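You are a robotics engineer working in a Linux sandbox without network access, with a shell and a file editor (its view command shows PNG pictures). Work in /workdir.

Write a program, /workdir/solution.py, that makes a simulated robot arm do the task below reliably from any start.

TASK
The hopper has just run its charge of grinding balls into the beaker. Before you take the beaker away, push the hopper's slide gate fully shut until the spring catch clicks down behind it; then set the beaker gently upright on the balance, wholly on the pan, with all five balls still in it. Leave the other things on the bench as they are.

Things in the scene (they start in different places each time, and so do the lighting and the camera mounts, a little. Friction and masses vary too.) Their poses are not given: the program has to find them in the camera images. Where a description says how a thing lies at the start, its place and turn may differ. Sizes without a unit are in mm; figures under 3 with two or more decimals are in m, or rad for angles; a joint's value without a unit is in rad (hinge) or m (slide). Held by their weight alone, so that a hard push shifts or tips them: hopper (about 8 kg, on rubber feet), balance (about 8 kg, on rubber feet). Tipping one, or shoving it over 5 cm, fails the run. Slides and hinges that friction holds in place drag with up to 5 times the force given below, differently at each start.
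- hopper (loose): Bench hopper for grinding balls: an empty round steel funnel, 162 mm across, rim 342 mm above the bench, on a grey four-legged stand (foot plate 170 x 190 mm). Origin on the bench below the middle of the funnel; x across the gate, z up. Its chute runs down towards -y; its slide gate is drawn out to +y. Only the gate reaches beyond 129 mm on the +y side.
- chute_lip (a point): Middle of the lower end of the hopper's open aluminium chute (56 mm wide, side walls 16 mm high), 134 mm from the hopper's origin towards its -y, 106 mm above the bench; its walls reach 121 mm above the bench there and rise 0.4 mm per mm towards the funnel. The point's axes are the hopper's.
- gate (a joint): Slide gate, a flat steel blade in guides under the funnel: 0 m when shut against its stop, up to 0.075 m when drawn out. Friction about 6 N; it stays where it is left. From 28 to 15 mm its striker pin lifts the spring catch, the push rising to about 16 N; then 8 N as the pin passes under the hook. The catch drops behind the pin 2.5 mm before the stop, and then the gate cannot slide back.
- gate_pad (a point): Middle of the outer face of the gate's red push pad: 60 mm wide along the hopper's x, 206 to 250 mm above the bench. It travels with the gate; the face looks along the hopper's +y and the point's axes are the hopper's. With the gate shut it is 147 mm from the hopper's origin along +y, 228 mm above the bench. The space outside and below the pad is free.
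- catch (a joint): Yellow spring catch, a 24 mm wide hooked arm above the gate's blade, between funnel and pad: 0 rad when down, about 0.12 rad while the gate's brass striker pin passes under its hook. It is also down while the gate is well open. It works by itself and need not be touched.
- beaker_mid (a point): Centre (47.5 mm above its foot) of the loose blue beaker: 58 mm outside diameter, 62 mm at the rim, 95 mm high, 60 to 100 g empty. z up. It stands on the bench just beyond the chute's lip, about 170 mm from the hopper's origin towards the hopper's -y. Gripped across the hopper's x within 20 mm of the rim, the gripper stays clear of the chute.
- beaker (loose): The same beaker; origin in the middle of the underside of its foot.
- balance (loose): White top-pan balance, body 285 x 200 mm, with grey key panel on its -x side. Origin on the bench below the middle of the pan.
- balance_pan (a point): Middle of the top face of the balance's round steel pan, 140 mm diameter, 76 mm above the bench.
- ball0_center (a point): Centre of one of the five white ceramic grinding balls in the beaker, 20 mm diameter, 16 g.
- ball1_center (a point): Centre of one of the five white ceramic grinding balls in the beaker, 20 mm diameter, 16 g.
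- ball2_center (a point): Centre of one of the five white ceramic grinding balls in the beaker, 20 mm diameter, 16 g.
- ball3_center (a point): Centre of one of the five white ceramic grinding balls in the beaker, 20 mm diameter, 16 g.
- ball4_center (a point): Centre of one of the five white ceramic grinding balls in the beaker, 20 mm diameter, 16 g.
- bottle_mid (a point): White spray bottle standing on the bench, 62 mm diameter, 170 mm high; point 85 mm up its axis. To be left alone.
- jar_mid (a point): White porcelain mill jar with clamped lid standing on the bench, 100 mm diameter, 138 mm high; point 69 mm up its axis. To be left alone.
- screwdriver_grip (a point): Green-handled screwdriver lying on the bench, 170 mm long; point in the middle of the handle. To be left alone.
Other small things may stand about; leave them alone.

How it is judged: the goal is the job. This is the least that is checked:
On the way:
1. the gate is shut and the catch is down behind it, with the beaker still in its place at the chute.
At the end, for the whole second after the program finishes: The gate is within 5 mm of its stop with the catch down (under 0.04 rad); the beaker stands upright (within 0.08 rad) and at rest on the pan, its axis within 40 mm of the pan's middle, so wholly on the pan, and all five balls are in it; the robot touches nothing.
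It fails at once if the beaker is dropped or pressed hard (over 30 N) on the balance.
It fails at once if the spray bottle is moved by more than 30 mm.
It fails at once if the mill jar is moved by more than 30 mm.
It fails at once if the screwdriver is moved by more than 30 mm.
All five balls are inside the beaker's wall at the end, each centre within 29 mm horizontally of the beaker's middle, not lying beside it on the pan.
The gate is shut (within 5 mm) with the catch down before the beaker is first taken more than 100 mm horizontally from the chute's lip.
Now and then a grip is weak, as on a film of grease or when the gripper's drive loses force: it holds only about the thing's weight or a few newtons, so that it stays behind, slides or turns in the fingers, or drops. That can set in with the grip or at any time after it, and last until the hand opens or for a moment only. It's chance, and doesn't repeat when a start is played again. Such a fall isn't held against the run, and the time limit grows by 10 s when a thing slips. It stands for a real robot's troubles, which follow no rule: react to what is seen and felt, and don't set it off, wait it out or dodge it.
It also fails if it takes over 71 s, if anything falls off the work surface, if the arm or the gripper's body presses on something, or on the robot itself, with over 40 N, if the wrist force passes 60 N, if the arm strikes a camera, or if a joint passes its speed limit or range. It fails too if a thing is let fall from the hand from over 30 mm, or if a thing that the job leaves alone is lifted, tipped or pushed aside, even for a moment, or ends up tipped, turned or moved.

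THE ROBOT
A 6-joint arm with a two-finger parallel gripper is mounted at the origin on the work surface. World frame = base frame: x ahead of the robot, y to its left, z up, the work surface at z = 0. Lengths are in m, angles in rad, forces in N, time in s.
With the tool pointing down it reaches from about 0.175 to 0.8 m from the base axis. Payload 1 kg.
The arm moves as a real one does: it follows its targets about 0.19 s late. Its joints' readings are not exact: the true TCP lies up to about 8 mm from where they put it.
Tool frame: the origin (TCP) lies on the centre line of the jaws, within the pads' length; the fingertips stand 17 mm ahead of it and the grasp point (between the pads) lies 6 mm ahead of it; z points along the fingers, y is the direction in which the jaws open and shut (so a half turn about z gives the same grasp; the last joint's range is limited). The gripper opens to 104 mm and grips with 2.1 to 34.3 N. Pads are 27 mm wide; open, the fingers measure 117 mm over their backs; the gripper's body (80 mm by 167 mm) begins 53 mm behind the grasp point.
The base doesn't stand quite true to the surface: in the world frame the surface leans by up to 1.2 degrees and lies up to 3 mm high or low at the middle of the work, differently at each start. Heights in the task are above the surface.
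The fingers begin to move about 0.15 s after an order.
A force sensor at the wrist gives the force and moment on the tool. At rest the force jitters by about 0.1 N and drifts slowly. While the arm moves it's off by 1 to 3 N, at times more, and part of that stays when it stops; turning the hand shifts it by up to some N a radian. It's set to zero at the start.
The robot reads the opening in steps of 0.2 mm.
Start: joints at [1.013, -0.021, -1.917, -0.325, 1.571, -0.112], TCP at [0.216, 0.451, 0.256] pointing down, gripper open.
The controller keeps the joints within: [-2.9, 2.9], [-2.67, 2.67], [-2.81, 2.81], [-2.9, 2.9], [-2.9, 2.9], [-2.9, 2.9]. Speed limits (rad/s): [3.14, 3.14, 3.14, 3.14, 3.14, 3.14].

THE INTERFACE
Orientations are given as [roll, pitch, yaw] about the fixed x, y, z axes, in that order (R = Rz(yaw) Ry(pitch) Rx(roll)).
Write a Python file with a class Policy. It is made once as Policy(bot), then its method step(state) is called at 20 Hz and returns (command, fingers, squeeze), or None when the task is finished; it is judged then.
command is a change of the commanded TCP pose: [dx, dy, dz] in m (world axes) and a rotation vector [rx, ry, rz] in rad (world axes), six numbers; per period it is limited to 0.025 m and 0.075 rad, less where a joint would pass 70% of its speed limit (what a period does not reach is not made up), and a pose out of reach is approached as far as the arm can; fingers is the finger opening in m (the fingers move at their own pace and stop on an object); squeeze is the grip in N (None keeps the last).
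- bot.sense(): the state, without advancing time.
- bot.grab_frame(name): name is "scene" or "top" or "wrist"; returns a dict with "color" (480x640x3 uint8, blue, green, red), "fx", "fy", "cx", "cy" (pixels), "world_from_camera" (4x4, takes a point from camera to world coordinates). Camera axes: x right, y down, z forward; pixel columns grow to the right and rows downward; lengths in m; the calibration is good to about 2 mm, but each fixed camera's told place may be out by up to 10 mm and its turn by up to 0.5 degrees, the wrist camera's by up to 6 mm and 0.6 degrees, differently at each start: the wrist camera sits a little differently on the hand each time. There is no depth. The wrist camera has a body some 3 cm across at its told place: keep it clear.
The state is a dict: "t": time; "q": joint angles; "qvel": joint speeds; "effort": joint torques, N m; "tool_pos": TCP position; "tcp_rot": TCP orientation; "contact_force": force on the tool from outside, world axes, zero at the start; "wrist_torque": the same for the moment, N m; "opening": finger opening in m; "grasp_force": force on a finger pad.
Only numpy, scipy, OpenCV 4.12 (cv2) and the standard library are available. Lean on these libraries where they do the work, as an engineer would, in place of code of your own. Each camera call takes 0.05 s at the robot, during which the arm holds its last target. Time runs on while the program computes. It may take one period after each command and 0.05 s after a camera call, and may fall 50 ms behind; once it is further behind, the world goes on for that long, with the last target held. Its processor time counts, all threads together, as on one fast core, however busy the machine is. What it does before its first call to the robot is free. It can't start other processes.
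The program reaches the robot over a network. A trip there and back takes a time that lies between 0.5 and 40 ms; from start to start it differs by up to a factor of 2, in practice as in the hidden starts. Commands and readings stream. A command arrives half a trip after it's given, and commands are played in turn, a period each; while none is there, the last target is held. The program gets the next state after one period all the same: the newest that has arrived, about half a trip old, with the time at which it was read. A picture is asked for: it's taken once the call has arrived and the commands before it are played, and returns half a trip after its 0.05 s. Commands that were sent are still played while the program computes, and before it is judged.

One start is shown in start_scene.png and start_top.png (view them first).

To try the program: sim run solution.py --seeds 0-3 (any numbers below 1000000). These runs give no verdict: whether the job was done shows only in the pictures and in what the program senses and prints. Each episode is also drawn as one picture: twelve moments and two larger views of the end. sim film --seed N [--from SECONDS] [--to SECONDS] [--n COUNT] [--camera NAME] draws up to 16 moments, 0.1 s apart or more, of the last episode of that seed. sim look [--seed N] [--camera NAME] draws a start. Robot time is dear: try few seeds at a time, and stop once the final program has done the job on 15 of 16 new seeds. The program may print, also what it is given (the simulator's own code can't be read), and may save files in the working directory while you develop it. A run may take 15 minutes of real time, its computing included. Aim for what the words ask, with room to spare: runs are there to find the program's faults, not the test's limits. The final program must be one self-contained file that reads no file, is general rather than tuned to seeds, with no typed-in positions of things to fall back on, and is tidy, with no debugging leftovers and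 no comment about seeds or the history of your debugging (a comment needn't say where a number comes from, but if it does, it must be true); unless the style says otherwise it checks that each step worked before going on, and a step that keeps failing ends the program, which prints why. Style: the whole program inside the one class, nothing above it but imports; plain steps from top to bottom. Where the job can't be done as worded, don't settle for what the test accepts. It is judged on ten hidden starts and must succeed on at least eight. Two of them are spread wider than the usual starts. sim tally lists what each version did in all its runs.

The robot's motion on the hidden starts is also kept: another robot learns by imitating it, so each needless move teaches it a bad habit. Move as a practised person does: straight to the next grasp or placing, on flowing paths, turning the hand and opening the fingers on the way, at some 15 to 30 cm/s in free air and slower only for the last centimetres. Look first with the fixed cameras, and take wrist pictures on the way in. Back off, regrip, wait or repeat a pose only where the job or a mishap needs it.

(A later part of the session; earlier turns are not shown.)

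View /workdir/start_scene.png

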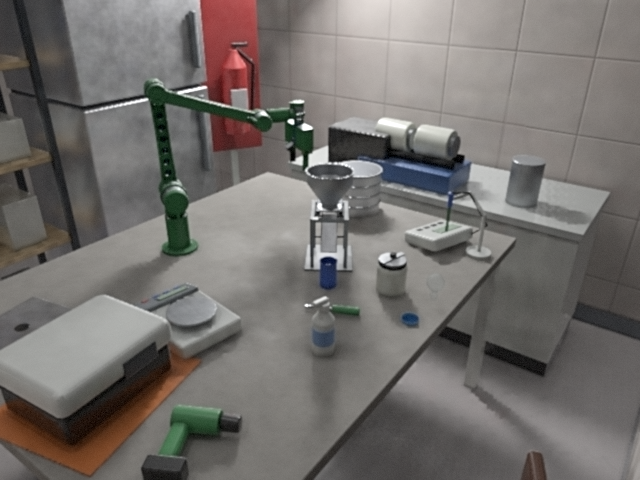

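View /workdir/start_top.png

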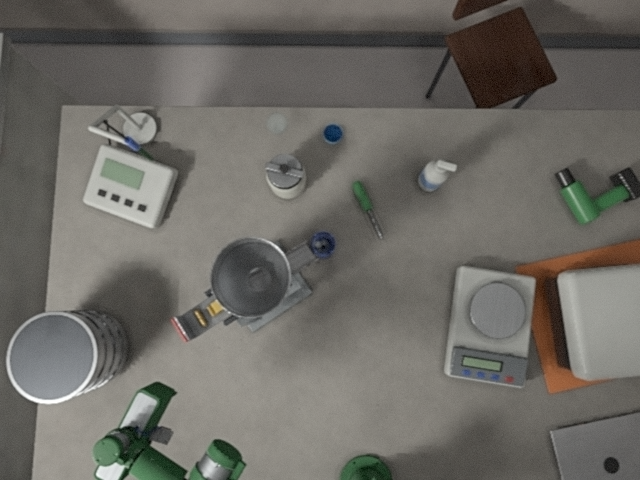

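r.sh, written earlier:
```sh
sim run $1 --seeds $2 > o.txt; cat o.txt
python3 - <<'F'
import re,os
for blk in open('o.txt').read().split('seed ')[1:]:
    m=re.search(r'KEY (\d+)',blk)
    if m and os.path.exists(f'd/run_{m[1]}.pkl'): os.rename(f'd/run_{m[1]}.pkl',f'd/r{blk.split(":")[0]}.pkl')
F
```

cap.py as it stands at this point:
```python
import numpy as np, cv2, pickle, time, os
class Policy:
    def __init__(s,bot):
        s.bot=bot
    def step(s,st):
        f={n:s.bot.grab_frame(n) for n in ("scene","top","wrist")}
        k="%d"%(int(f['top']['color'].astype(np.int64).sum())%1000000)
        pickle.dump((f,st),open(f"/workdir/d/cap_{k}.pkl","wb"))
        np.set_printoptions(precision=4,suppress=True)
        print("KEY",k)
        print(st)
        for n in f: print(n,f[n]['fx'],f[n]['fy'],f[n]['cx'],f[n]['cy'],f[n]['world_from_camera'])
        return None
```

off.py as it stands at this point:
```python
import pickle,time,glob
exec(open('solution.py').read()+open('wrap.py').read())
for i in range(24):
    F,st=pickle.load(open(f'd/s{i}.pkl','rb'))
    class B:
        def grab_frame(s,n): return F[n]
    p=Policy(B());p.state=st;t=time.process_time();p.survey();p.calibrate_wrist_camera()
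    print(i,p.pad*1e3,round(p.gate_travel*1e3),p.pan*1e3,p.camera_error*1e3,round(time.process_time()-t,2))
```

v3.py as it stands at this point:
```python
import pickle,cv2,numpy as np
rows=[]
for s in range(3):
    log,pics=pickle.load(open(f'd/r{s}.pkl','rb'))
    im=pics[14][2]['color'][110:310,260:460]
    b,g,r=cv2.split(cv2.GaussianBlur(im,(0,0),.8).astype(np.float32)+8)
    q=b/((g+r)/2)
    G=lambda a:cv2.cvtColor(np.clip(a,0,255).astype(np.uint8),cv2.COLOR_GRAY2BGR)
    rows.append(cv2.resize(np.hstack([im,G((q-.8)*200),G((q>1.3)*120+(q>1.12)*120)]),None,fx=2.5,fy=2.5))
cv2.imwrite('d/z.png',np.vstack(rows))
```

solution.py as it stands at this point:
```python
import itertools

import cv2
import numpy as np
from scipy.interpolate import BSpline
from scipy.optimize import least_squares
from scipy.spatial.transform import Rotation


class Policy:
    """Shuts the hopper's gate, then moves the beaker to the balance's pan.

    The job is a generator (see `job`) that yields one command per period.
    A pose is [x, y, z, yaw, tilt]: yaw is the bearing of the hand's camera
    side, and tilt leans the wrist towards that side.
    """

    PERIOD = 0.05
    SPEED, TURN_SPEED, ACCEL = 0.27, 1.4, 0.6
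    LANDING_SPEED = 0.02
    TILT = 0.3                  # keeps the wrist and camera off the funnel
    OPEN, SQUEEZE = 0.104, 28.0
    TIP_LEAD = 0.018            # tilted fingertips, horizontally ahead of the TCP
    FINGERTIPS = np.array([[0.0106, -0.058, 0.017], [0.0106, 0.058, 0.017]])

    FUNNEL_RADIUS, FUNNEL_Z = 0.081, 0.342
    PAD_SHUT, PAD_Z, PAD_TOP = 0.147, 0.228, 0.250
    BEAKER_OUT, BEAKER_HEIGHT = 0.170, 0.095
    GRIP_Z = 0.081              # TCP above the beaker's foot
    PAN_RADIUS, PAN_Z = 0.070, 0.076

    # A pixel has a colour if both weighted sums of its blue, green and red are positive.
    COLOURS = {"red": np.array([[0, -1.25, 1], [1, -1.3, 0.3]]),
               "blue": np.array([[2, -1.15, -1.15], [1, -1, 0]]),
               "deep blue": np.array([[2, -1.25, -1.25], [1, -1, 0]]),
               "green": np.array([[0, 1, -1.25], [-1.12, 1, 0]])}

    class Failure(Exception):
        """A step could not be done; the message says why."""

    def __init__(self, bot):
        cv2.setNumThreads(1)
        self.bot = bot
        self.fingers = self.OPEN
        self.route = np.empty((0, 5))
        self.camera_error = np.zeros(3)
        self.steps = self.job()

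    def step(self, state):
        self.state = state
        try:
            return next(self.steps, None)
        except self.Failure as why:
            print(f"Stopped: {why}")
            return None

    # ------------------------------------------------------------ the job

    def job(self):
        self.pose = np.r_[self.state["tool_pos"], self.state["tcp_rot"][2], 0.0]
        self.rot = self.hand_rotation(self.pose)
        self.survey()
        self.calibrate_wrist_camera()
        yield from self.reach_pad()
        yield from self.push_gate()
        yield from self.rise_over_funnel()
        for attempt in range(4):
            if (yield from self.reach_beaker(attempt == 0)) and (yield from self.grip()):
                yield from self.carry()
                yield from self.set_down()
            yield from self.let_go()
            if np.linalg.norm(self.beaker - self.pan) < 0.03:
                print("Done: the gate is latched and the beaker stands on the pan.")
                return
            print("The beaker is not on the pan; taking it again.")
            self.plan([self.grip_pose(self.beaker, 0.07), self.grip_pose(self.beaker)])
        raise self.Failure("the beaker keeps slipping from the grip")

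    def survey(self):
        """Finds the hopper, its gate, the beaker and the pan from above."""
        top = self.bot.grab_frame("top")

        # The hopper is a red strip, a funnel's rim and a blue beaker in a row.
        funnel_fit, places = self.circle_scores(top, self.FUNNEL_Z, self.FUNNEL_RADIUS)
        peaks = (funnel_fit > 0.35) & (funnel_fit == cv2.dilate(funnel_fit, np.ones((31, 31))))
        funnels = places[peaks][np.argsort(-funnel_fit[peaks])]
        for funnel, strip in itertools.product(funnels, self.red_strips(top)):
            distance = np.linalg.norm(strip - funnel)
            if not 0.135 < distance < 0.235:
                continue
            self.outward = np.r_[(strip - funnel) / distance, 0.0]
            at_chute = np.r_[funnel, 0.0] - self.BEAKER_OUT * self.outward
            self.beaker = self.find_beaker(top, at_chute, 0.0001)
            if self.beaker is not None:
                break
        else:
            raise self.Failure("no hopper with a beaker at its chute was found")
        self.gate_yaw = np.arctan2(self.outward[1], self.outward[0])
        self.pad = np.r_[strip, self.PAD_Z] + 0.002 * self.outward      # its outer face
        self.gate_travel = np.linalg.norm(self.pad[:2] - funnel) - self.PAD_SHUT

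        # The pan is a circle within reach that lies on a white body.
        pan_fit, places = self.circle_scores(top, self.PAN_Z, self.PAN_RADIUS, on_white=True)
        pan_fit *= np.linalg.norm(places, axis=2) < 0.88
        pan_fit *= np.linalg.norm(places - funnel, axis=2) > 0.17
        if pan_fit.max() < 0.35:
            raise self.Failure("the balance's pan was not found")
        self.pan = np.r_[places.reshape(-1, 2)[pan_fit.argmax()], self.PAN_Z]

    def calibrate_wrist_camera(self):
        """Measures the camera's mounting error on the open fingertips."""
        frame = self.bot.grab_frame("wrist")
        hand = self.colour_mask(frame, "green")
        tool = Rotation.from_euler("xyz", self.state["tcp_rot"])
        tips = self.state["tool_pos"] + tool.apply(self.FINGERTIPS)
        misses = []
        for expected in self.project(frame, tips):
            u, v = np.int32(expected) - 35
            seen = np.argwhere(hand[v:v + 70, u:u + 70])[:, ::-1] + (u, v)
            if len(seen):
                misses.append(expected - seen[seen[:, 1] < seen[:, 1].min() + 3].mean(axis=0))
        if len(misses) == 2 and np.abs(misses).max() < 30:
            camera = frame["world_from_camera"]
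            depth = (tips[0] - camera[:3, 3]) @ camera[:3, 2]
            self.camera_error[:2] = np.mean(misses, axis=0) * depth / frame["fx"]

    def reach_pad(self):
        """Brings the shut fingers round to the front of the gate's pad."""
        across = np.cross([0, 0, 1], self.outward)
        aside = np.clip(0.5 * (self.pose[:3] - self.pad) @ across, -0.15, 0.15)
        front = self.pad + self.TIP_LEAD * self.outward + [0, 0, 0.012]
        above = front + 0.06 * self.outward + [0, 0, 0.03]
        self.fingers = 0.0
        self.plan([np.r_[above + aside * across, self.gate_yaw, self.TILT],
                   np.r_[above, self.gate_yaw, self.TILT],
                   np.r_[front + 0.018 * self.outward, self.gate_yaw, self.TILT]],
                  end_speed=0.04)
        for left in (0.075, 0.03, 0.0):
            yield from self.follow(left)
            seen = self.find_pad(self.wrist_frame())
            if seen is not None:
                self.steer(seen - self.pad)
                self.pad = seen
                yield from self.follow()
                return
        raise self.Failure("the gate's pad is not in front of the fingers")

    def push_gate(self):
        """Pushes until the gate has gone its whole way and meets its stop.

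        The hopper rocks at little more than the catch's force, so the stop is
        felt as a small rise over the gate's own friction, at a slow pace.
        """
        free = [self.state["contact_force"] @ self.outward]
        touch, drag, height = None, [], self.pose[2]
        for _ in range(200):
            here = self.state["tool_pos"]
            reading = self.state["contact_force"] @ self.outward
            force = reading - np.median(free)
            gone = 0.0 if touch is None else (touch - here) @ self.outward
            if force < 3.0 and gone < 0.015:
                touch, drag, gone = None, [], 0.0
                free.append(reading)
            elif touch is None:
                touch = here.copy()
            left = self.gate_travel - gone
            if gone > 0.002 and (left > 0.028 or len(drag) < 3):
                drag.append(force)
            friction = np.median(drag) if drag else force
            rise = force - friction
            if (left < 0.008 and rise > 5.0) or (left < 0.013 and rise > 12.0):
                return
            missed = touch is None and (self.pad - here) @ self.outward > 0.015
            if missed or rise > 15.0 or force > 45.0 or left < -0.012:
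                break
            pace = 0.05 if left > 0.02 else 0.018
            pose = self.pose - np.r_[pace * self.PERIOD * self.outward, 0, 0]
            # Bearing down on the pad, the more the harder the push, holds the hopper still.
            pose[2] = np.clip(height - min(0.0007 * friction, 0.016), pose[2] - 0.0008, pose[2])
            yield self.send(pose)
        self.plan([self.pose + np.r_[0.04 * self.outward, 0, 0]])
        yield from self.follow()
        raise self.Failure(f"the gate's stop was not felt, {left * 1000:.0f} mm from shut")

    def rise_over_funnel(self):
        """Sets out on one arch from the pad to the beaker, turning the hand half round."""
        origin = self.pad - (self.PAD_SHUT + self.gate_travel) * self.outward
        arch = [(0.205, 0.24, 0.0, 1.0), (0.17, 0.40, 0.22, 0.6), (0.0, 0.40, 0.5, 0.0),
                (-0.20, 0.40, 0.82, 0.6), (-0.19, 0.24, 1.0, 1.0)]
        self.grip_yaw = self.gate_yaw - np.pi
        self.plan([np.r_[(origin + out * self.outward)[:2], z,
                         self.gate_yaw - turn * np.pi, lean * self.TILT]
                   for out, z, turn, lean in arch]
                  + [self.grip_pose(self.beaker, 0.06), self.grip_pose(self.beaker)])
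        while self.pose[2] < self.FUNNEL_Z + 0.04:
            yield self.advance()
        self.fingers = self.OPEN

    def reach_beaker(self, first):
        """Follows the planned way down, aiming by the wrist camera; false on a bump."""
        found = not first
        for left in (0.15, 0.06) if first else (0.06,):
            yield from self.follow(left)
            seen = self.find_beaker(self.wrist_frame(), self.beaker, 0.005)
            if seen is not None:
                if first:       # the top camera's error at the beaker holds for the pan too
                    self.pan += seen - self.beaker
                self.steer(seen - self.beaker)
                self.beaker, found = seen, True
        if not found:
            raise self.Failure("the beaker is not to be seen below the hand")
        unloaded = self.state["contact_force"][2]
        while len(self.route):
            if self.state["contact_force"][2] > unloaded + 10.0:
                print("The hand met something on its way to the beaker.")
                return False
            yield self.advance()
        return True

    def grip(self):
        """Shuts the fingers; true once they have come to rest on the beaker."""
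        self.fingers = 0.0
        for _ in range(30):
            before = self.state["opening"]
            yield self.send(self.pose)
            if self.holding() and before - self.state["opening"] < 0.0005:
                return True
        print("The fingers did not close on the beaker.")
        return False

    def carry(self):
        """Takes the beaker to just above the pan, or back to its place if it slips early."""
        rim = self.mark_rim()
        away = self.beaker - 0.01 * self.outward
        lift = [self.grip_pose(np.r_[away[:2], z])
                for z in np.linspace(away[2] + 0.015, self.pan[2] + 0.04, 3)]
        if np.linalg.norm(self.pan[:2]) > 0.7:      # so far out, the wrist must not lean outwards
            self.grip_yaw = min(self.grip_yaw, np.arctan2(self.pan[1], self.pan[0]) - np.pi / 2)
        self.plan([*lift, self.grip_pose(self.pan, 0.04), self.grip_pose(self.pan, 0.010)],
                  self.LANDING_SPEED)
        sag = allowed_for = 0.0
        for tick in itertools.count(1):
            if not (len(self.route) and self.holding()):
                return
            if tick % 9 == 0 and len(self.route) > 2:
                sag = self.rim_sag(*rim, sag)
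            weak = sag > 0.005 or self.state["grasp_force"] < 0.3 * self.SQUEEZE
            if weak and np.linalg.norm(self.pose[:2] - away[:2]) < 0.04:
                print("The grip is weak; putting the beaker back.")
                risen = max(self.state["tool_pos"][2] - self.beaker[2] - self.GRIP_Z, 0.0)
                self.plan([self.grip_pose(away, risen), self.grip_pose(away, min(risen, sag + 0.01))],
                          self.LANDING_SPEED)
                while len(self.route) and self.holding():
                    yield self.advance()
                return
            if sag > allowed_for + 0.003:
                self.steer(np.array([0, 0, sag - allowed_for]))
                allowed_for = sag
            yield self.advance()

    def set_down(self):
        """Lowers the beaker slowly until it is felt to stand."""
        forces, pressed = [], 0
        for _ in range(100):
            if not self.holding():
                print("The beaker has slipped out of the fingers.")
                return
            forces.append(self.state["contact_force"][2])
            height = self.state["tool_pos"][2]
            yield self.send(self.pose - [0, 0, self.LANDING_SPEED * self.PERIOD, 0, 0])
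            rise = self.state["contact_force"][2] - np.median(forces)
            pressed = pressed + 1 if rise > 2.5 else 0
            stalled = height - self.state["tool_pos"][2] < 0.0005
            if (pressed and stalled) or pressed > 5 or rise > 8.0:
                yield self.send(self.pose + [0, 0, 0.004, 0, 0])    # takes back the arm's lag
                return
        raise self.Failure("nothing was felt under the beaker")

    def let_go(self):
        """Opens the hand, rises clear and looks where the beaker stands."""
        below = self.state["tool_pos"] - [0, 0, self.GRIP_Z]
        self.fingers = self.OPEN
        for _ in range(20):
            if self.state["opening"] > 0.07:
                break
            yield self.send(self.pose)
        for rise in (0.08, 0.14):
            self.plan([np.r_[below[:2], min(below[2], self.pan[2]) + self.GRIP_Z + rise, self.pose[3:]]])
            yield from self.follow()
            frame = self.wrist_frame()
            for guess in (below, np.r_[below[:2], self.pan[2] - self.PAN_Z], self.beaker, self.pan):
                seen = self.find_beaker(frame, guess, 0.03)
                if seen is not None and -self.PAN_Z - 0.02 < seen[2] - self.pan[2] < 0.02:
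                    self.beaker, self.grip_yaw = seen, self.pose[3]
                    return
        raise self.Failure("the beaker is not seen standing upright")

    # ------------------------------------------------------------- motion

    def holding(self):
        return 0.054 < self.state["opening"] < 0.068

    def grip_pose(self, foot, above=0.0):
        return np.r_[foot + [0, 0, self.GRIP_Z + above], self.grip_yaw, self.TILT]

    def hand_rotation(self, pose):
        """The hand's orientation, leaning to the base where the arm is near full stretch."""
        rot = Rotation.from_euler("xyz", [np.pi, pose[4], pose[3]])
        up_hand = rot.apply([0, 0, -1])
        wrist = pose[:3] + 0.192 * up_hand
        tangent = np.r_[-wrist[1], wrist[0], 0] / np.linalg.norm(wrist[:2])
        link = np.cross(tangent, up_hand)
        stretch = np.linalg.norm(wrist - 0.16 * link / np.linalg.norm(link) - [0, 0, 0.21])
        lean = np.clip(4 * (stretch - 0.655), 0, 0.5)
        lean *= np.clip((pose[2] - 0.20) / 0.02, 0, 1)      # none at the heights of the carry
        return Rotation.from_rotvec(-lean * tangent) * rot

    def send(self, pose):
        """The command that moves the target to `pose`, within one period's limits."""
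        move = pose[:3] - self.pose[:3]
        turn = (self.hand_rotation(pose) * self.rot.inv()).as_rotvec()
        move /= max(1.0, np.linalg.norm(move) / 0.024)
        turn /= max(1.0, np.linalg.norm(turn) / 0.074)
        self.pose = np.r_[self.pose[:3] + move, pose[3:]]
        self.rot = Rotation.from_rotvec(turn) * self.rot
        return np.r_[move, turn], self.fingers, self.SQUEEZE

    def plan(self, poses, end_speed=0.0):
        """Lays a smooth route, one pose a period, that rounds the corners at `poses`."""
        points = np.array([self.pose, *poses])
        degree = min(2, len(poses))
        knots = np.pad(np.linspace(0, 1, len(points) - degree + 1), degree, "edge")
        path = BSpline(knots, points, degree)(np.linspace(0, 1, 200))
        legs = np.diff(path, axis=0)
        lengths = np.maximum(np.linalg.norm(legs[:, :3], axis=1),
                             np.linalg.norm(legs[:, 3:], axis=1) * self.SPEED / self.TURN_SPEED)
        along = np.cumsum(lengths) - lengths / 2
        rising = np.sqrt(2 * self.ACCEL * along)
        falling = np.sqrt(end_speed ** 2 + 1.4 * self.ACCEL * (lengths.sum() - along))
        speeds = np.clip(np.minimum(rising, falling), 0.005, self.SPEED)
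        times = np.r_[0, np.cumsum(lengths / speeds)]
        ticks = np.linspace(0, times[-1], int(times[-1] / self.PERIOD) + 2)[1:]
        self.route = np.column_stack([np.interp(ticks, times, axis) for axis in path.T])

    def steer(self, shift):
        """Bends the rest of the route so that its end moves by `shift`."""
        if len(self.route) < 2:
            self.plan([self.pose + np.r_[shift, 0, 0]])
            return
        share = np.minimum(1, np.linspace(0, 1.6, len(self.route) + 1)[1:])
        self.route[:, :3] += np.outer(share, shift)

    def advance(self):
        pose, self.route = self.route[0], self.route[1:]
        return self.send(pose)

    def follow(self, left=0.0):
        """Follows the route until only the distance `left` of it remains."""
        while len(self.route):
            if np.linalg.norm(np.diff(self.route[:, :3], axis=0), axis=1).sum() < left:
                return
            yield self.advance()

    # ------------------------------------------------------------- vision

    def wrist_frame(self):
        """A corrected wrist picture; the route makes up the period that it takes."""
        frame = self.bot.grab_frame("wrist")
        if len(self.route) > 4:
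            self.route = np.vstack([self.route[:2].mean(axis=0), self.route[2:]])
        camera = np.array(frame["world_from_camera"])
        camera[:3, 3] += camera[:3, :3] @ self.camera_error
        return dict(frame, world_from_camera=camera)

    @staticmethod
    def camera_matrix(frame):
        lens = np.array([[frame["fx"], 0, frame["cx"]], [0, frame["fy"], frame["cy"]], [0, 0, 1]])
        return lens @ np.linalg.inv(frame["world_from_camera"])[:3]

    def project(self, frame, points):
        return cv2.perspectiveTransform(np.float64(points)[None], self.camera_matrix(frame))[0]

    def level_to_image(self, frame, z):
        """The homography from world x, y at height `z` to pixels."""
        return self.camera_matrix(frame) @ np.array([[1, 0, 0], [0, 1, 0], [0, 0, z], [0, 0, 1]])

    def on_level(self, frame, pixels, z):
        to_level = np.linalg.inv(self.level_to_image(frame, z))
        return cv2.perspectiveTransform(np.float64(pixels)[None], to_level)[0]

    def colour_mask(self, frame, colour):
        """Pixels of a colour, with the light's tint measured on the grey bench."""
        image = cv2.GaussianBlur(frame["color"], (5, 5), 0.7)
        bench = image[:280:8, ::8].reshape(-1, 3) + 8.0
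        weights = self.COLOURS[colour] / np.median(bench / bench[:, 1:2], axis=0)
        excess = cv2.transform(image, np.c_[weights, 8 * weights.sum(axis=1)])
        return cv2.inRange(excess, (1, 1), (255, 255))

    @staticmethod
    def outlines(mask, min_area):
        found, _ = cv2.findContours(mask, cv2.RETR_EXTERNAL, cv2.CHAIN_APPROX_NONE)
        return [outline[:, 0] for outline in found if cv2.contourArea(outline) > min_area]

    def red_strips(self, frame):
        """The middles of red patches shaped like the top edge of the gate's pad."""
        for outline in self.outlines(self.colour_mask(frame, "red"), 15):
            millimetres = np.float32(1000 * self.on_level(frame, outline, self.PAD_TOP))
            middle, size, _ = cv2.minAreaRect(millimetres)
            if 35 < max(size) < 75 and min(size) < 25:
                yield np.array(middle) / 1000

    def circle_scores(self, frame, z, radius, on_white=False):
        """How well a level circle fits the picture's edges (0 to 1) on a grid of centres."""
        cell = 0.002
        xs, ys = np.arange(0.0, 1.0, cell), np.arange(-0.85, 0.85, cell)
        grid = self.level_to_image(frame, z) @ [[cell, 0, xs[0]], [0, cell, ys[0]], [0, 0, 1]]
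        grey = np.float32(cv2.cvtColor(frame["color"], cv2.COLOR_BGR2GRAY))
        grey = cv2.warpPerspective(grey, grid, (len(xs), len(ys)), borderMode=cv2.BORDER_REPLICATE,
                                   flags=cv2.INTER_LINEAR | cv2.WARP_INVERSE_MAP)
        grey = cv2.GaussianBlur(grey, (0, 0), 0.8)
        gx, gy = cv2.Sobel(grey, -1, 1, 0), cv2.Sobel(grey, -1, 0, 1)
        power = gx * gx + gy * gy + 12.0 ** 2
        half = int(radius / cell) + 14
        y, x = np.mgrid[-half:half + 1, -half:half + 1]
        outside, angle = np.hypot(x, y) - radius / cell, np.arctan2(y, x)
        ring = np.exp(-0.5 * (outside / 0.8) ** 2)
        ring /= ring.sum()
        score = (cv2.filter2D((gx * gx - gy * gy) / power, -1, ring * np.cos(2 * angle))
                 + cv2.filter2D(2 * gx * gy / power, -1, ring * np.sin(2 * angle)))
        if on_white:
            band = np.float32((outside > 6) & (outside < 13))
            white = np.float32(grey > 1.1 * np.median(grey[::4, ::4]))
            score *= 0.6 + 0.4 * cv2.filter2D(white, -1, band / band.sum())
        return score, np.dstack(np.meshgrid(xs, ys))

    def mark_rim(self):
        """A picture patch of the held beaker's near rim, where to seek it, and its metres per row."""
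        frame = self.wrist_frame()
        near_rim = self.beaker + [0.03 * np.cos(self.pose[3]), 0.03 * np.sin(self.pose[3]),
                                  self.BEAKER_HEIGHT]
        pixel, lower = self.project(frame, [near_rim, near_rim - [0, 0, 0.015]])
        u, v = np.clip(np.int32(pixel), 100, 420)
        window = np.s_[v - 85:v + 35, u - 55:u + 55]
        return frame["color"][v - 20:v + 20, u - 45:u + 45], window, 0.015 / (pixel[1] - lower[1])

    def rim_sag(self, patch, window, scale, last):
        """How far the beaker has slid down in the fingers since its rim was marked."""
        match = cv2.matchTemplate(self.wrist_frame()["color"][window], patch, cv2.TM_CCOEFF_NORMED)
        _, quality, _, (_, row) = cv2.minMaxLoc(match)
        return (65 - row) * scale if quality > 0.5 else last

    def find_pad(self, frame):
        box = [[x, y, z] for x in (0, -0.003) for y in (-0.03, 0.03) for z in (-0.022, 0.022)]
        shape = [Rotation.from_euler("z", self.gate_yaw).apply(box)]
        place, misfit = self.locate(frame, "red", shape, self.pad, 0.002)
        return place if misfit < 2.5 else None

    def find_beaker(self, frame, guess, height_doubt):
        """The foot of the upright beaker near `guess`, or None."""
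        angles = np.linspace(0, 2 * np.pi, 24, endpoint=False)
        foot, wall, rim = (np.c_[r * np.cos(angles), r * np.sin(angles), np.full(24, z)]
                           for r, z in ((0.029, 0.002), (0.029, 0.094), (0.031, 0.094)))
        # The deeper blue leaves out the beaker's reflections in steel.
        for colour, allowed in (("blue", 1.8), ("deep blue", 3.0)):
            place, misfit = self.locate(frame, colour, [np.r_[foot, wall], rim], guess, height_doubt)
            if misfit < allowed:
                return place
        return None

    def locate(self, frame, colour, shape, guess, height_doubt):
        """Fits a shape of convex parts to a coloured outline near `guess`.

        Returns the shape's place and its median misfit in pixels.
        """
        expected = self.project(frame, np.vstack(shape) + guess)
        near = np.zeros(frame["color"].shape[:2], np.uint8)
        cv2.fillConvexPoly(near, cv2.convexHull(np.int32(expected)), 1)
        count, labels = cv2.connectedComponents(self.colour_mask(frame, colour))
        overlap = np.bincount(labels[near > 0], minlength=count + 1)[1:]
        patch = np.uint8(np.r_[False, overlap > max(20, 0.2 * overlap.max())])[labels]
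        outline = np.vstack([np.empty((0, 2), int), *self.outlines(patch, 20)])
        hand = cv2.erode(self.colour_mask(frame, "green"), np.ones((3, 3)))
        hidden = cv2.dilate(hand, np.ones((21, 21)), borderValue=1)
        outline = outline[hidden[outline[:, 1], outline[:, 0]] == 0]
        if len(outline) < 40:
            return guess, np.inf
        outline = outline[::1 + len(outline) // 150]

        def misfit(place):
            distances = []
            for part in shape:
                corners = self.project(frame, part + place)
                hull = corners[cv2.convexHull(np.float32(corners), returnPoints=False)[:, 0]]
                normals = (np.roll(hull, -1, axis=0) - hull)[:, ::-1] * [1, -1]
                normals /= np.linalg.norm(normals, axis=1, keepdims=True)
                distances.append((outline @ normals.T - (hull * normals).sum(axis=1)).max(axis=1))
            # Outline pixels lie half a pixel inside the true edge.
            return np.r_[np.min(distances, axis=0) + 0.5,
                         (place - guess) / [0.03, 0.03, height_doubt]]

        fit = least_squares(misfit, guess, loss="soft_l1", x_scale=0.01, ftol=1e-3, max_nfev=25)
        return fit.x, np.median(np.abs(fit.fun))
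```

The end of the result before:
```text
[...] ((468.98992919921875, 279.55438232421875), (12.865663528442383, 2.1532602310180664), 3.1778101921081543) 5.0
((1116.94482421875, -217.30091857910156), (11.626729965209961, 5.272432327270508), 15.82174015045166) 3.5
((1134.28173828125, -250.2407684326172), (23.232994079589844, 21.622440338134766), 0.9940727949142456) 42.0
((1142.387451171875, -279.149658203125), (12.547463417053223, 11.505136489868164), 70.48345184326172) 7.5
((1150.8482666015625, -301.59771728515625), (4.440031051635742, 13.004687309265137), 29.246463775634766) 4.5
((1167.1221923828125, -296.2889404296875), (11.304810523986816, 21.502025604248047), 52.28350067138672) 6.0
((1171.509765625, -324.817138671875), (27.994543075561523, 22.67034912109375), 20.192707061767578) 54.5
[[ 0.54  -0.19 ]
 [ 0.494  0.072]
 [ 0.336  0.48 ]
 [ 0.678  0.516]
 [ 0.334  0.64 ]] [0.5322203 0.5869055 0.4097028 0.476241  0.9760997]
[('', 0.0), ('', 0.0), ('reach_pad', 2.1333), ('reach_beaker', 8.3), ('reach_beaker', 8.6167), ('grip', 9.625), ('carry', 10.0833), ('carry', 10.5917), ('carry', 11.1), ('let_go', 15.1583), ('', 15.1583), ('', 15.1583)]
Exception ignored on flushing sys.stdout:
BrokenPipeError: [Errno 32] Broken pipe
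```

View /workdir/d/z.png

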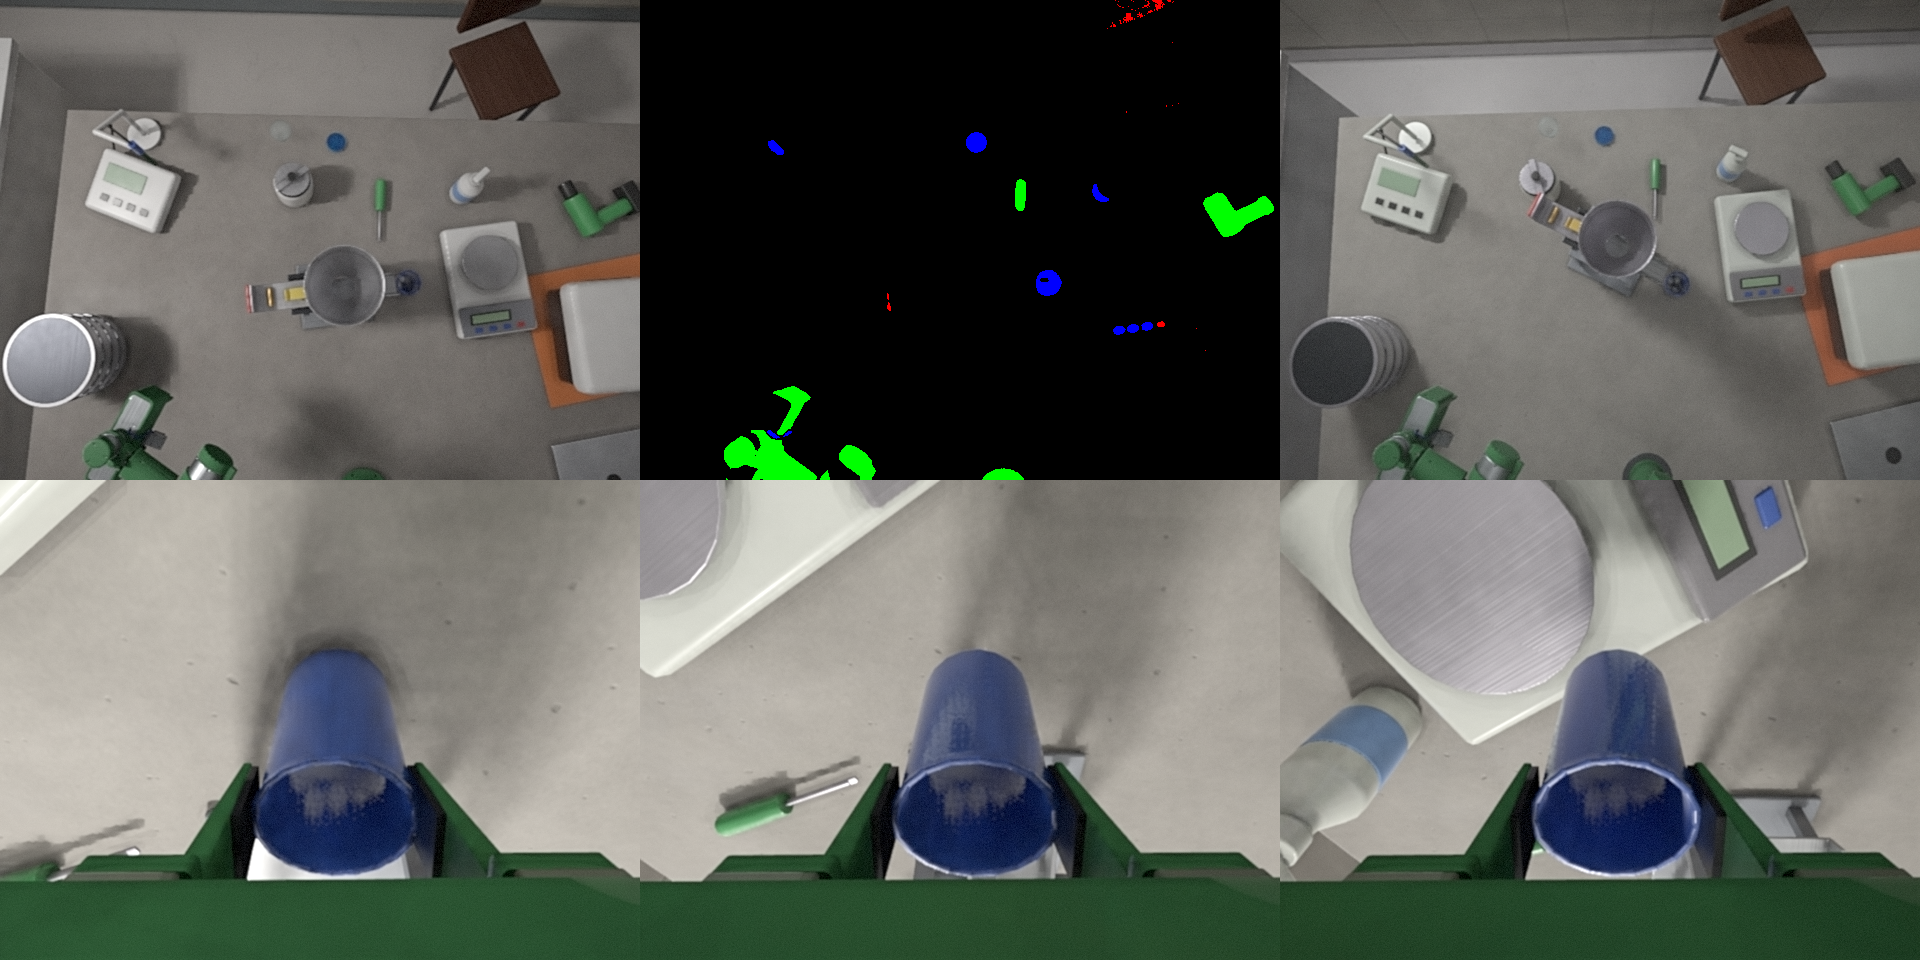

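```bash
cd /workdir; sim run cap.py --seeds 24-63 > o.txt; python3 - <<'E'
import re,os
t=open('o.txt').read()
for s,k in re.findall(r'seed (\d+):.*?KEY (\d+)',t,re.S): os.rename(f'd/cap_{k}.pkl',f'd/s{s}.pkl')
import pickle
exec(open('solution.py').read())
np.set_printoptions(precision=2,suppress=True,linewidth=200)
p=Policy(None);A={}
for i in range(64):
    f=pickle.load(open(f'd/s{i}.pkl','rb'))[0]['top']
    for th in (1.08,1.12,1.16,1.25):
        p.COLOURS['red']=np.array([[0,-th,1],[1,-1.5,.5]])
        r=[cv2.minAreaRect(np.float32(1000*p.on_level(f,o,.25))) for o in p.outlines(p.colour_mask(f,'red'),15)]
        r=[x for x in r if 35<max(x[1])<80 and min(x[1])<30 and x[0][1]>100 and x[0][0]<800]
        A.setdefault(th,[]).append([len(r),*r[0][0],*sorted(r[0][1])] if r else [0]+[np.nan]*4)
for th in A:
    a=np.array(A[th]);d=a[:,1:3]-np.array(A[1.25])[:,1:3];print(th,np.bincount(a[:,0].astype(int)),np.nanmin(a,0),np.nanmax(a,0),np.nanmean(d,0),np.nanmax(abs(d),0))
def blu(im):
    im=cv2.GaussianBlur(im,(5,5),1).astype(np.float32)+8;return im[...,0]/im.sum(2)
ims=[]
for s in list(range(6,24))+[25]:
    P=pickle.load(open(f'd/r{s}.pkl','rb'))[1];out=[]
    for x in P:
        im=x[2]['color']
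        if x[0]=='grip': ref=im;out.append('|')
        if x[0]=='carry':
            o=[]
            for F in (blu,lambda a:a):
                m=cv2.matchTemplate(F(im[290-70:290+80,345-75:345+75]),F(ref[270:360,345-65:345+65]),cv2.TM_CCOEFF_NORMED);_,q,_,l=cv2.minMaxLoc(m);o.append('%d(%.2f)'%(50-l[1],q))
            out.append('/'.join(o))
            if s in(9,16,21) and len(out)==(3 if s==9 else 2): ims.append(np.vstack([ref[140:420,200:500],im[140:420,200:500]]))
    print(s,*out)
cv2.imwrite('d/z.png',np.hstack(ims))
E
```

View /workdir/d/z.png

```text
1.08 [ 0 64] [  1.   347.52 208.15  12.85  59.47] [  1.   683.52 466.79  20.12  69.98] [0.16 0.35] [3.29 1.36]
1.12 [ 0 64] [  1.   347.58 208.14   9.39  57.91] [  1.   683.5  466.65  16.66  66.79] [0.12 0.31] [3.25 1.4 ]
1.16 [ 0 64] [  1.   347.88 208.13   7.27  53.08] [  1.   684.3  466.79  15.51  64.64] [0.19 0.31] [2.34 1.13]
1.25 [ 3 61] [  0.   347.97 207.67   4.29  44.77] [  1.   684.19 466.37  12.06  61.51] [0. 0.] [0. 0.]
6 | 0(0.99)/0(0.97) 1(0.98)/0(0.94) 1(0.97)/0(0.93)
7 | 0(0.99)/0(0.97) 0(0.99)/0(0.97) 0(0.98)/0(0.95)
8 | 0(0.99)/0(0.96) 0(0.99)/0(0.94) 0(0.97)/1(0.82) 1(0.96)/1(0.81)
9 | 2(0.97)/2(0.94) -10(0.87)/11(0.76) 1(0.87)/10(0.80)
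10 | 0(1.00)/0(0.96) 0(0.99)/0(0.92) 1(0.98)/1(0.81)
11 | 0(0.98)/0(0.96) 0(0.98)/0(0.94) 1(0.93)/1(0.68)
12 | 0(0.97)/1(0.90) 1(0.98)/1(0.90) 0(0.97)/1(0.93)
13 | 0(0.99)/0(0.98) -1(0.98)/1(0.95) 0(0.98)/0(0.95) 0(0.98)/0(0.94)
14 | 3(0.96)/6(0.95) 3(0.95)/6(0.94) 3(0.95)/6(0.94)
15 | 1(0.99)/0(0.97) 1(0.99)/0(0.95) 1(0.97)/0(0.95)
16 | -4(0.91)/13(0.88) | 0(0.99)/0(0.98) 0(0.99)/0(0.96) 0(0.99)/0(0.95) 0(0.99)/0(0.93)
17 | 0(0.98)/0(0.97) 0(0.98)/0(0.95) 0(0.98)/0(0.93)
18 | | 4(0.91)/4(0.89) -5(0.76)/13(0.70) 5(0.79)/14(0.77)
19 | 0(0.99)/0(0.98) 0(0.99)/0(0.97) 1(0.97)/0(0.93)
20 | 0(0.99)/0(0.98) 0(0.98)/-1(0.96) 1(0.96)/-1(0.88)
21 | -2(0.90)/7(0.77) | 0(0.99)/0(0.96) 1(0.98)/-8(0.80) 1(0.96)/-8(0.74)
22 | 0(0.99)/0(0.97) 0(0.98)/0(0.96) 0(0.98)/0(0.95)
23 | 0(0.99)/0(0.98) 0(0.98)/0(0.97) 0(0.97)/0(0.94)
25 | 0(0.99)/0(0.96) 0(0.99)/0(0.93) 0(0.95)/0(0.75)
```

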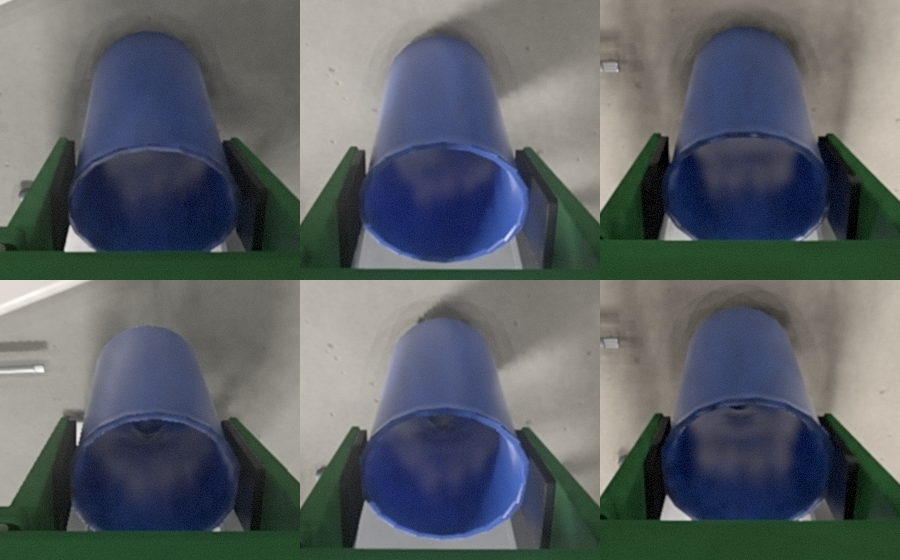

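```bash
cd /workdir; python3 - <<'E'
s=open('solution.py').read()
def rep(a,b):
    global s
    assert s.count(a)==1,a
    s=s.replace(a,b)
rep('''               "blue": np''','''               "pale red": np.array([[0, -1.12, 1], [1, -1.5, 0.5]]),
               "blue": np''')
rep('''        for outline in self.outlines(self.colour_mask(frame, "red"), 15):
            millimetres = np.float32(1000 * self.on_level(frame, outline, self.PAD_TOP))
            middle, size, _ = cv2.minAreaRect(millimetres)
            if 35 < max(size) < 75 and min(size) < 25:
                yield np.array(middle) / 1000
''','''        for colour in ("pale red", "red"):
            for outline in self.outlines(self.colour_mask(frame, colour), 15):
                millimetres = np.float32(1000 * self.on_level(frame, outline, self.PAD_TOP))
                middle, size, _ = cv2.minAreaRect(millimetres)
                if 35 < max(size) < 80 and min(size) < 28:
                    yield np.array(middle) / 1000
''')
rep('''        found, _ = cv2.findContours(mask,''','''        mask = cv2.morphologyEx(mask, cv2.MORPH_CLOSE, np.ones((5, 5)))
        found, _ = cv2.findContours(mask,''')
rep('np.s_[v - 85:v + 35, u - 55:u + 55]','np.s_[v - 48:v + 30, u - 50:u + 50]')
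rep('(65 - row) * scale if quality > 0.5 else last','(28 - row) * scale if quality > 0.6 else last')
rep('"""How far the beaker has slid down in the fingers since its rim was marked."""','"""How far the marked rim has sunk in the fingers; `last` if it can\'t be made out."""')
rep('''                self.plan([self.grip_pose(away, risen), self.grip_pose(away, min(risen, sag + 0.01))],
''','''                spot = away if risen > 0.005 else self.beaker
                self.grip_yaw = self.pose[3]
                self.plan([self.grip_pose(spot, risen), self.grip_pose(spot, min(risen, sag + 0.01))],
''')
open('solution.py','w').write(s)
E
cat > off.py <<'E'
import pickle
exec(open('solution.py').read())
np.set_printoptions(precision=2,suppress=True,linewidth=200)
R=[];ims=[]
for i in range(64):
    F,st=pickle.load(open(f'd/s{i}.pkl','rb'))
    class B:
        def grab_frame(s,n): return F[n]
    p=Policy(B());p.state=st;p.survey();p.calibrate_wrist_camera()
    s,pl=p.circle_scores(F['top'],.076,.07,True);d=np.linalg.norm(pl-p.pan[:2],axis=2)
    fu=p.pad-(.147+p.gate_travel)*p.outward;s2,_=p.circle_scores(F['top'],.342,.081)
    R.append([*fu[:2],p.gate_yaw-np.pi/2,p.gate_travel*1e3,*p.pan[:2],s[d<.005].max(),s[(d>.03)&(np.linalg.norm(pl,axis=2)<.88)].max(),s2[np.linalg.norm(pl-fu[:2],axis=2)<.005].max(),*p.camera_error[:2]*1e3,np.linalg.norm((p.beaker-fu)[:2])*1e3])
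    im=F['top']['color'].copy()
    for q in p.project(F['top'],[p.pan,p.pad+[0,0,.022],p.beaker+[0,0,.095],np.r_[fu[:2],.342]]): cv2.circle(im,tuple(np.int32(q)),5,(0,255,255),-1)
    ims.append(cv2.resize(im[170:390,130:580],None,fx=.5,fy=.5,interpolation=cv2.INTER_AREA))
print('x y psi travel panx pany panscore second funnelscore camerr dist');print(np.min(R,0));print(np.max(R,0))
cv2.imwrite('d/z.png',np.vstack([np.hstack(ims[i:i+8]) for i in range(0,64,8)]))
for s in list(range(6,24))+[25]:
    _,P,V=pickle.load(open(f'd/r{s}.pkl','rb'));out=[];p.camera_error=V['camera_error']
    for x in P:
        F={'wrist':x[2]}
        if x[0]=='grip': p.beaker=x[3]['tool_pos']-[0,0,.083];p.pose=np.r_[0,0,0,x[3]['tcp_rot'][2],0];rim=p.mark_rim();out.append('|')
        if x[0]=='carry': out.append('%.1f'%(1e3*p.rim_sag(*rim,np.nan)))
    print(s,*out)
E
python3 off.py
```

View /workdir/d/z.png

```text
x y psi travel panx pany panscore second funnelscore camerr dist
[  0.42   0.02  -0.47  40.18   0.37  -0.36   0.46   0.27   0.52  -5.25  -3.5  162.75]
[  0.63   0.27   0.42  66.96   0.65  -0.17   0.8    0.41   0.82   4.61   7.22 178.28]
6 | 0.0 0.0 0.0
7 | 0.0 0.0 0.0
8 | 0.0 0.0 nan nan
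9 | 1.1 nan 5.5
10 | 0.5 0.0 nan
11 | 0.0 0.0 0.5
12 | 0.0 0.0 0.6
13 | 0.0 0.5 0.5 0.0
14 | 3.2 3.2 3.2
15 | 0.0 0.0 0.0
16 | 7.3 | 0.0 0.0 0.0 0.5
17 | 0.0 0.0 0.0
18 | | 2.1 7.3 7.3
19 | 0.0 0.0 0.0
20 | 0.0 -0.5 -0.5
21 | 7.3 | 0.0 nan nan
22 | 0.0 0.0 0.0
23 | 0.0 0.0 0.0
25 | 0.0 0.5 0.0
```

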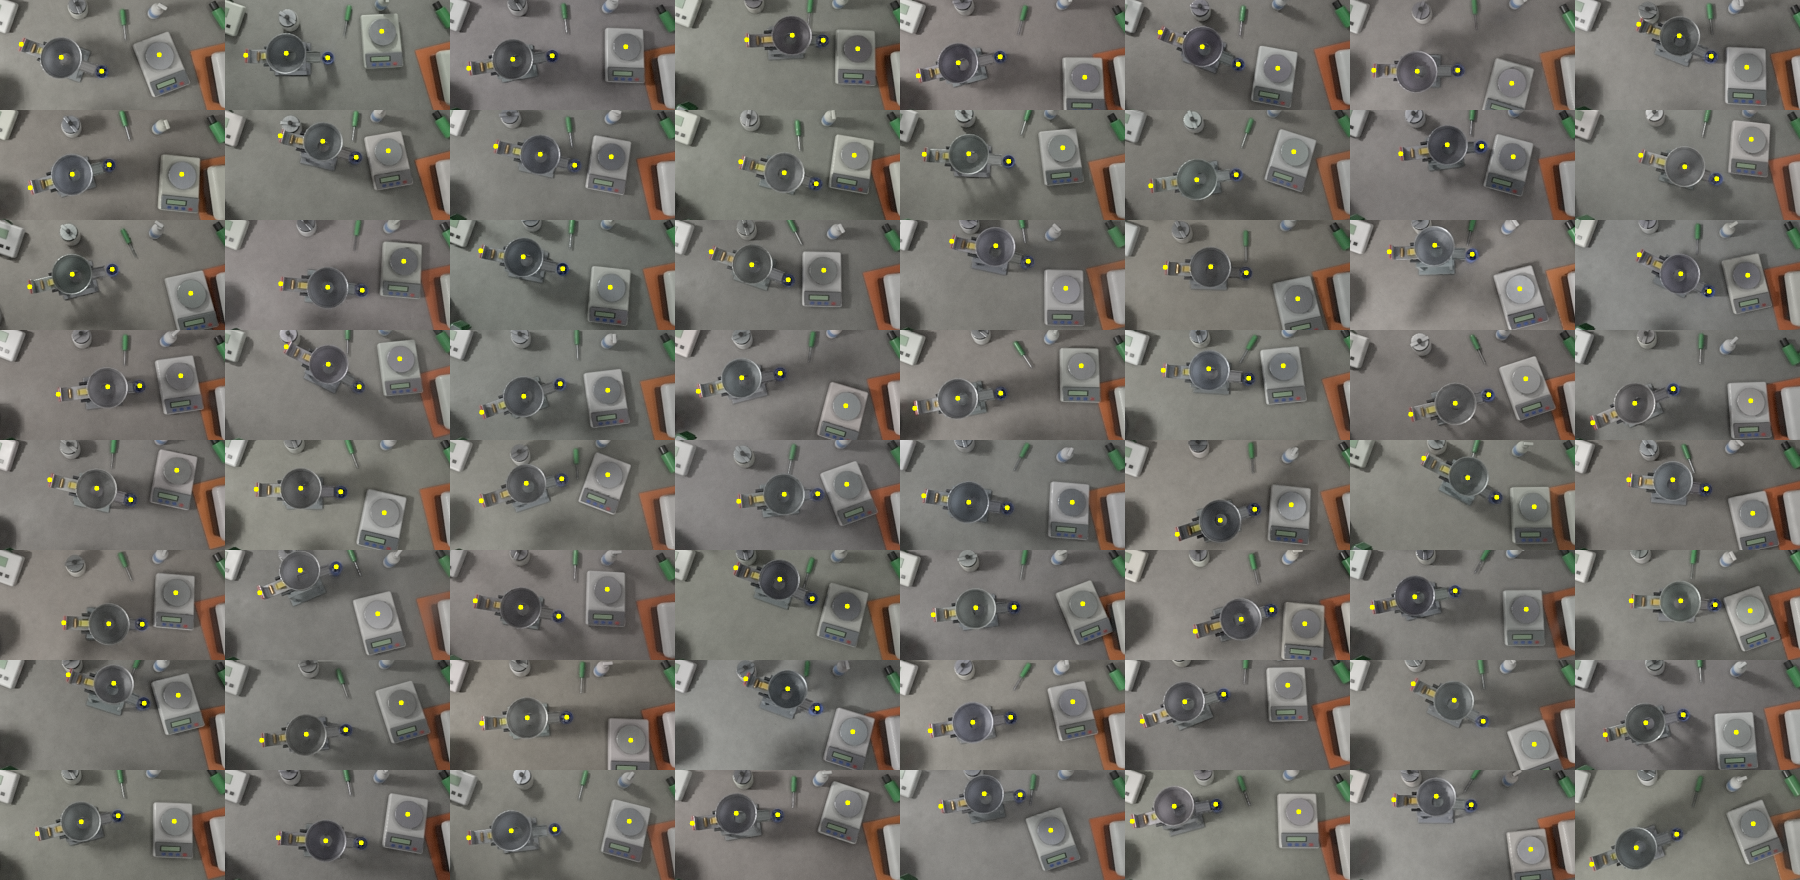

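```bash
cd /workdir; python3 - <<'E'
exec(open('off.py').read().split("print('x y")[0])
R=np.array(R);m=R[:,6]-R[:,7];print([(int(i),R[i,6].round(2),R[i,7].round(2)) for i in np.argsort(m)[:5]]);print(np.sort(R[:,6])[:6],np.argsort(R[:,6])[:6])
E
cat > inj.py <<'E'

Logged=Policy
class Policy(Logged):
    n=0
    def step(s,st):
        c=Logged.step(s,st)
        if s.last=='carry' or s.n: s.n+=1
        if c and A<=s.n<B and s.last=='carry': c=(c[0],0.066,c[2])
        return c
E
(cat solution.py wrap.py inj.py; echo 'A,B=1,10') > dev_i.py; bash r.sh dev_i.py 24 | tail -n +4
(cat solution.py wrap.py inj.py; echo 'A,B=10,15') > dev_i.py; bash r.sh dev_i.py 31 | tail -n +4
(cat solution.py wrap.py inj.py; echo 'A,B=17,22') > dev_i.py; bash r.sh dev_i.py 63 | tail -n +4
```

```text
[(23, np.float64(0.46), np.float64(0.37)), (46, np.float64(0.48), np.float64(0.33)), (17, np.float64(0.51), np.float64(0.36)), (43, np.float64(0.47), np.float64(0.28)), (52, np.float64(0.58), np.float64(0.39))]
[0.46 0.47 0.48 0.5  0.51 0.55] [23 43 46 38 17 24]
     0.00  blue [520.1 -89.5  -0. ] d [ 1.4  6.7 -0. ] (array([0.6, 1.2]), 77, 5) 36ms
     1.18 reach_pad red [463.3 281.4 228. ] d None None 19ms
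     1.44 reach_pad red [463.3 281.4 228. ] d None None 16ms
     1.76 reach_pad red [463.3 281.4 228. ] d None None 8ms
    Stopped: the gate's pad is not in front of the fingers
    KEY 200416
seed 24 drawn, picture: /workdir/pics/film_92_24.png
1 run
     0.00  blue [339.5 801.7   0. ] d None None 20ms
     0.00  deep blue [339.5 801.7   0. ] d None None 20ms
     0.00  blue [339.5 801.7   0. ] d None None 20ms
     0.00  deep blue [339.5 801.7   0. ] d None None 20ms
     0.00  blue [528.2  70.8   0. ] d [13.2  2.2  0. ] (array([1. , 1.7]), 78, 9) 48ms
     1.16 reach_pad red [347.1 408.5 228. ] d [-15.9  -2.4  -0. ] (array([0.3, 0.6]), 129, 17) 56ms
     4.17 pushed, travel 57.6 left 0.2 friction 12.5 touch 14.2
     7.03 reach_beaker blue [509.5  68.6  -0.6] d [-18.7  -2.2  -0.6] (array([0.5, 1.1]), 124, 11) 48ms
     7.39 reach_beaker blue [510.3  69.4  -1. ] d [ 0.9  0.8 -0.4] (array([0.6, 1.2]), 115, 6) 40ms
    The grip is weak; putting the beaker back.
    The beaker has slipped out of the fingers.
     10.64 let_go blue [521.7  54.1  -1.7] d [  10.6   17.3 -104.2] (array([0.6, 1.2]), 149, 14) 40ms
    The beaker is not on the pan; taking it again.
     11.26 reach_beaker blue [522.   54.5  -2.6] d [ 0.2  0.4 -0.9] (array([0.5, 1.2]), 113, 4) 36ms
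     13.26 sag 8.9
     13.78 sag 11.3
     14.29 sag 11.3
     17.16 let_go blue [ 459.  -319.4   68.4] d [ 0.4  2.1 -6.2] (array([0.7, 1.9]), 134, 7) 24ms
    Done: the gate is latched and the beaker stands on the pan.
    KEY 812629
seed 31 drawn, picture: /workdir/pics/film_93_31.png
1 run
     0.00  blue [464.6  44.1   0. ] d [-7.5 -3.4  0. ] (array([0.8, 1.1]), 78, 7) 24ms
     0.92 reach_pad red [356.2 413.7 227.7] d [ 9.4  8.  -0.3] (array([0.3, 0.6]), 95, 15) 36ms
     3.78 pushed, travel 62.5 left 2.1 friction 12.3 touch 17.9
     6.58 reach_beaker blue [470.5  58.   -1.6] d [ 6.  13.8 -1.6] (array([0.6, 1.4]), 125, 14) 51ms
     6.95 reach_beaker blue [470.7  58.6   0.4] d [0.2 0.6 2. ] (array([0.9, 1.8]), 123, 6) 57ms
    The beaker has slipped out of the fingers.
     10.59 let_go blue [ 452.7 -148.9  102.2] d [-42.1 -30.  -15.2] (array([ 9.2, 28.6]), 126, 16) 67ms
     10.59 let_go deep blue [ 444.  -154.2   32.1] d [-50.9 -35.4 -85.4] (array([ 9.2, 18.8]), 125, 13) 59ms
     10.59 let_go blue [ 460.2 -165.1   62.7] d [-34.6 -46.2  62.3] (array([ 8. , 21.9]), 126, 25) 105ms
     10.59 let_go deep blue [ 447.7 -155.2   34.6] d [-47.2 -36.4  34.3] (array([ 9.1, 17.3]), 125, 25) 99ms
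     10.59 let_go blue [470.7  58.6   0.4] d None None 20ms
     10.59 let_go deep blue [470.7  58.6   0.4] d None None 20ms
     10.59 let_go blue [ 516.1 -331.6   76.4] d None None 19ms
     10.59 let_go deep blue [ 516.1 -331.6   76.4] d None None 20ms
     11.41 let_go blue [ 446.  -154.5   55.5] d [-48.8 -35.6 -62. ] (array([ 8.4, 16.5]), 111, 24) 99ms
     11.41 let_go deep blue [ 443.5 -153.3   47.5] d [-51.3 -34.5 -70. ] (array([ 7.9, 16.5]), 109, 23) 108ms
     11.41 let_go blue [ 445.5 -154.5   53.6] d [-49.4 -35.6  53.3] (array([ 8.1, 16.4]), 111, 17) 87ms
     11.41 let_go deep blue [ 443.7 -153.2   46.5] d [-51.2 -34.3  46.1] (array([ 8.1, 16.2]), 109, 23) 111ms
     11.41 let_go blue [470.7  58.6   0.4] d None None 24ms
     11.41 let_go deep blue [470.7  58.6   0.4] d None None 20ms
     11.41 let_go blue [ 516.1 -331.6   76.4] d None None 20ms
     11.41 let_go deep blue [ 516.1 -331.6   76.4] d None None 20ms
    Stopped: the beaker is not seen standing upright
    KEY 430
seed 63 drawn, picture: /workdir/pics/film_94_63.png
1 run
```

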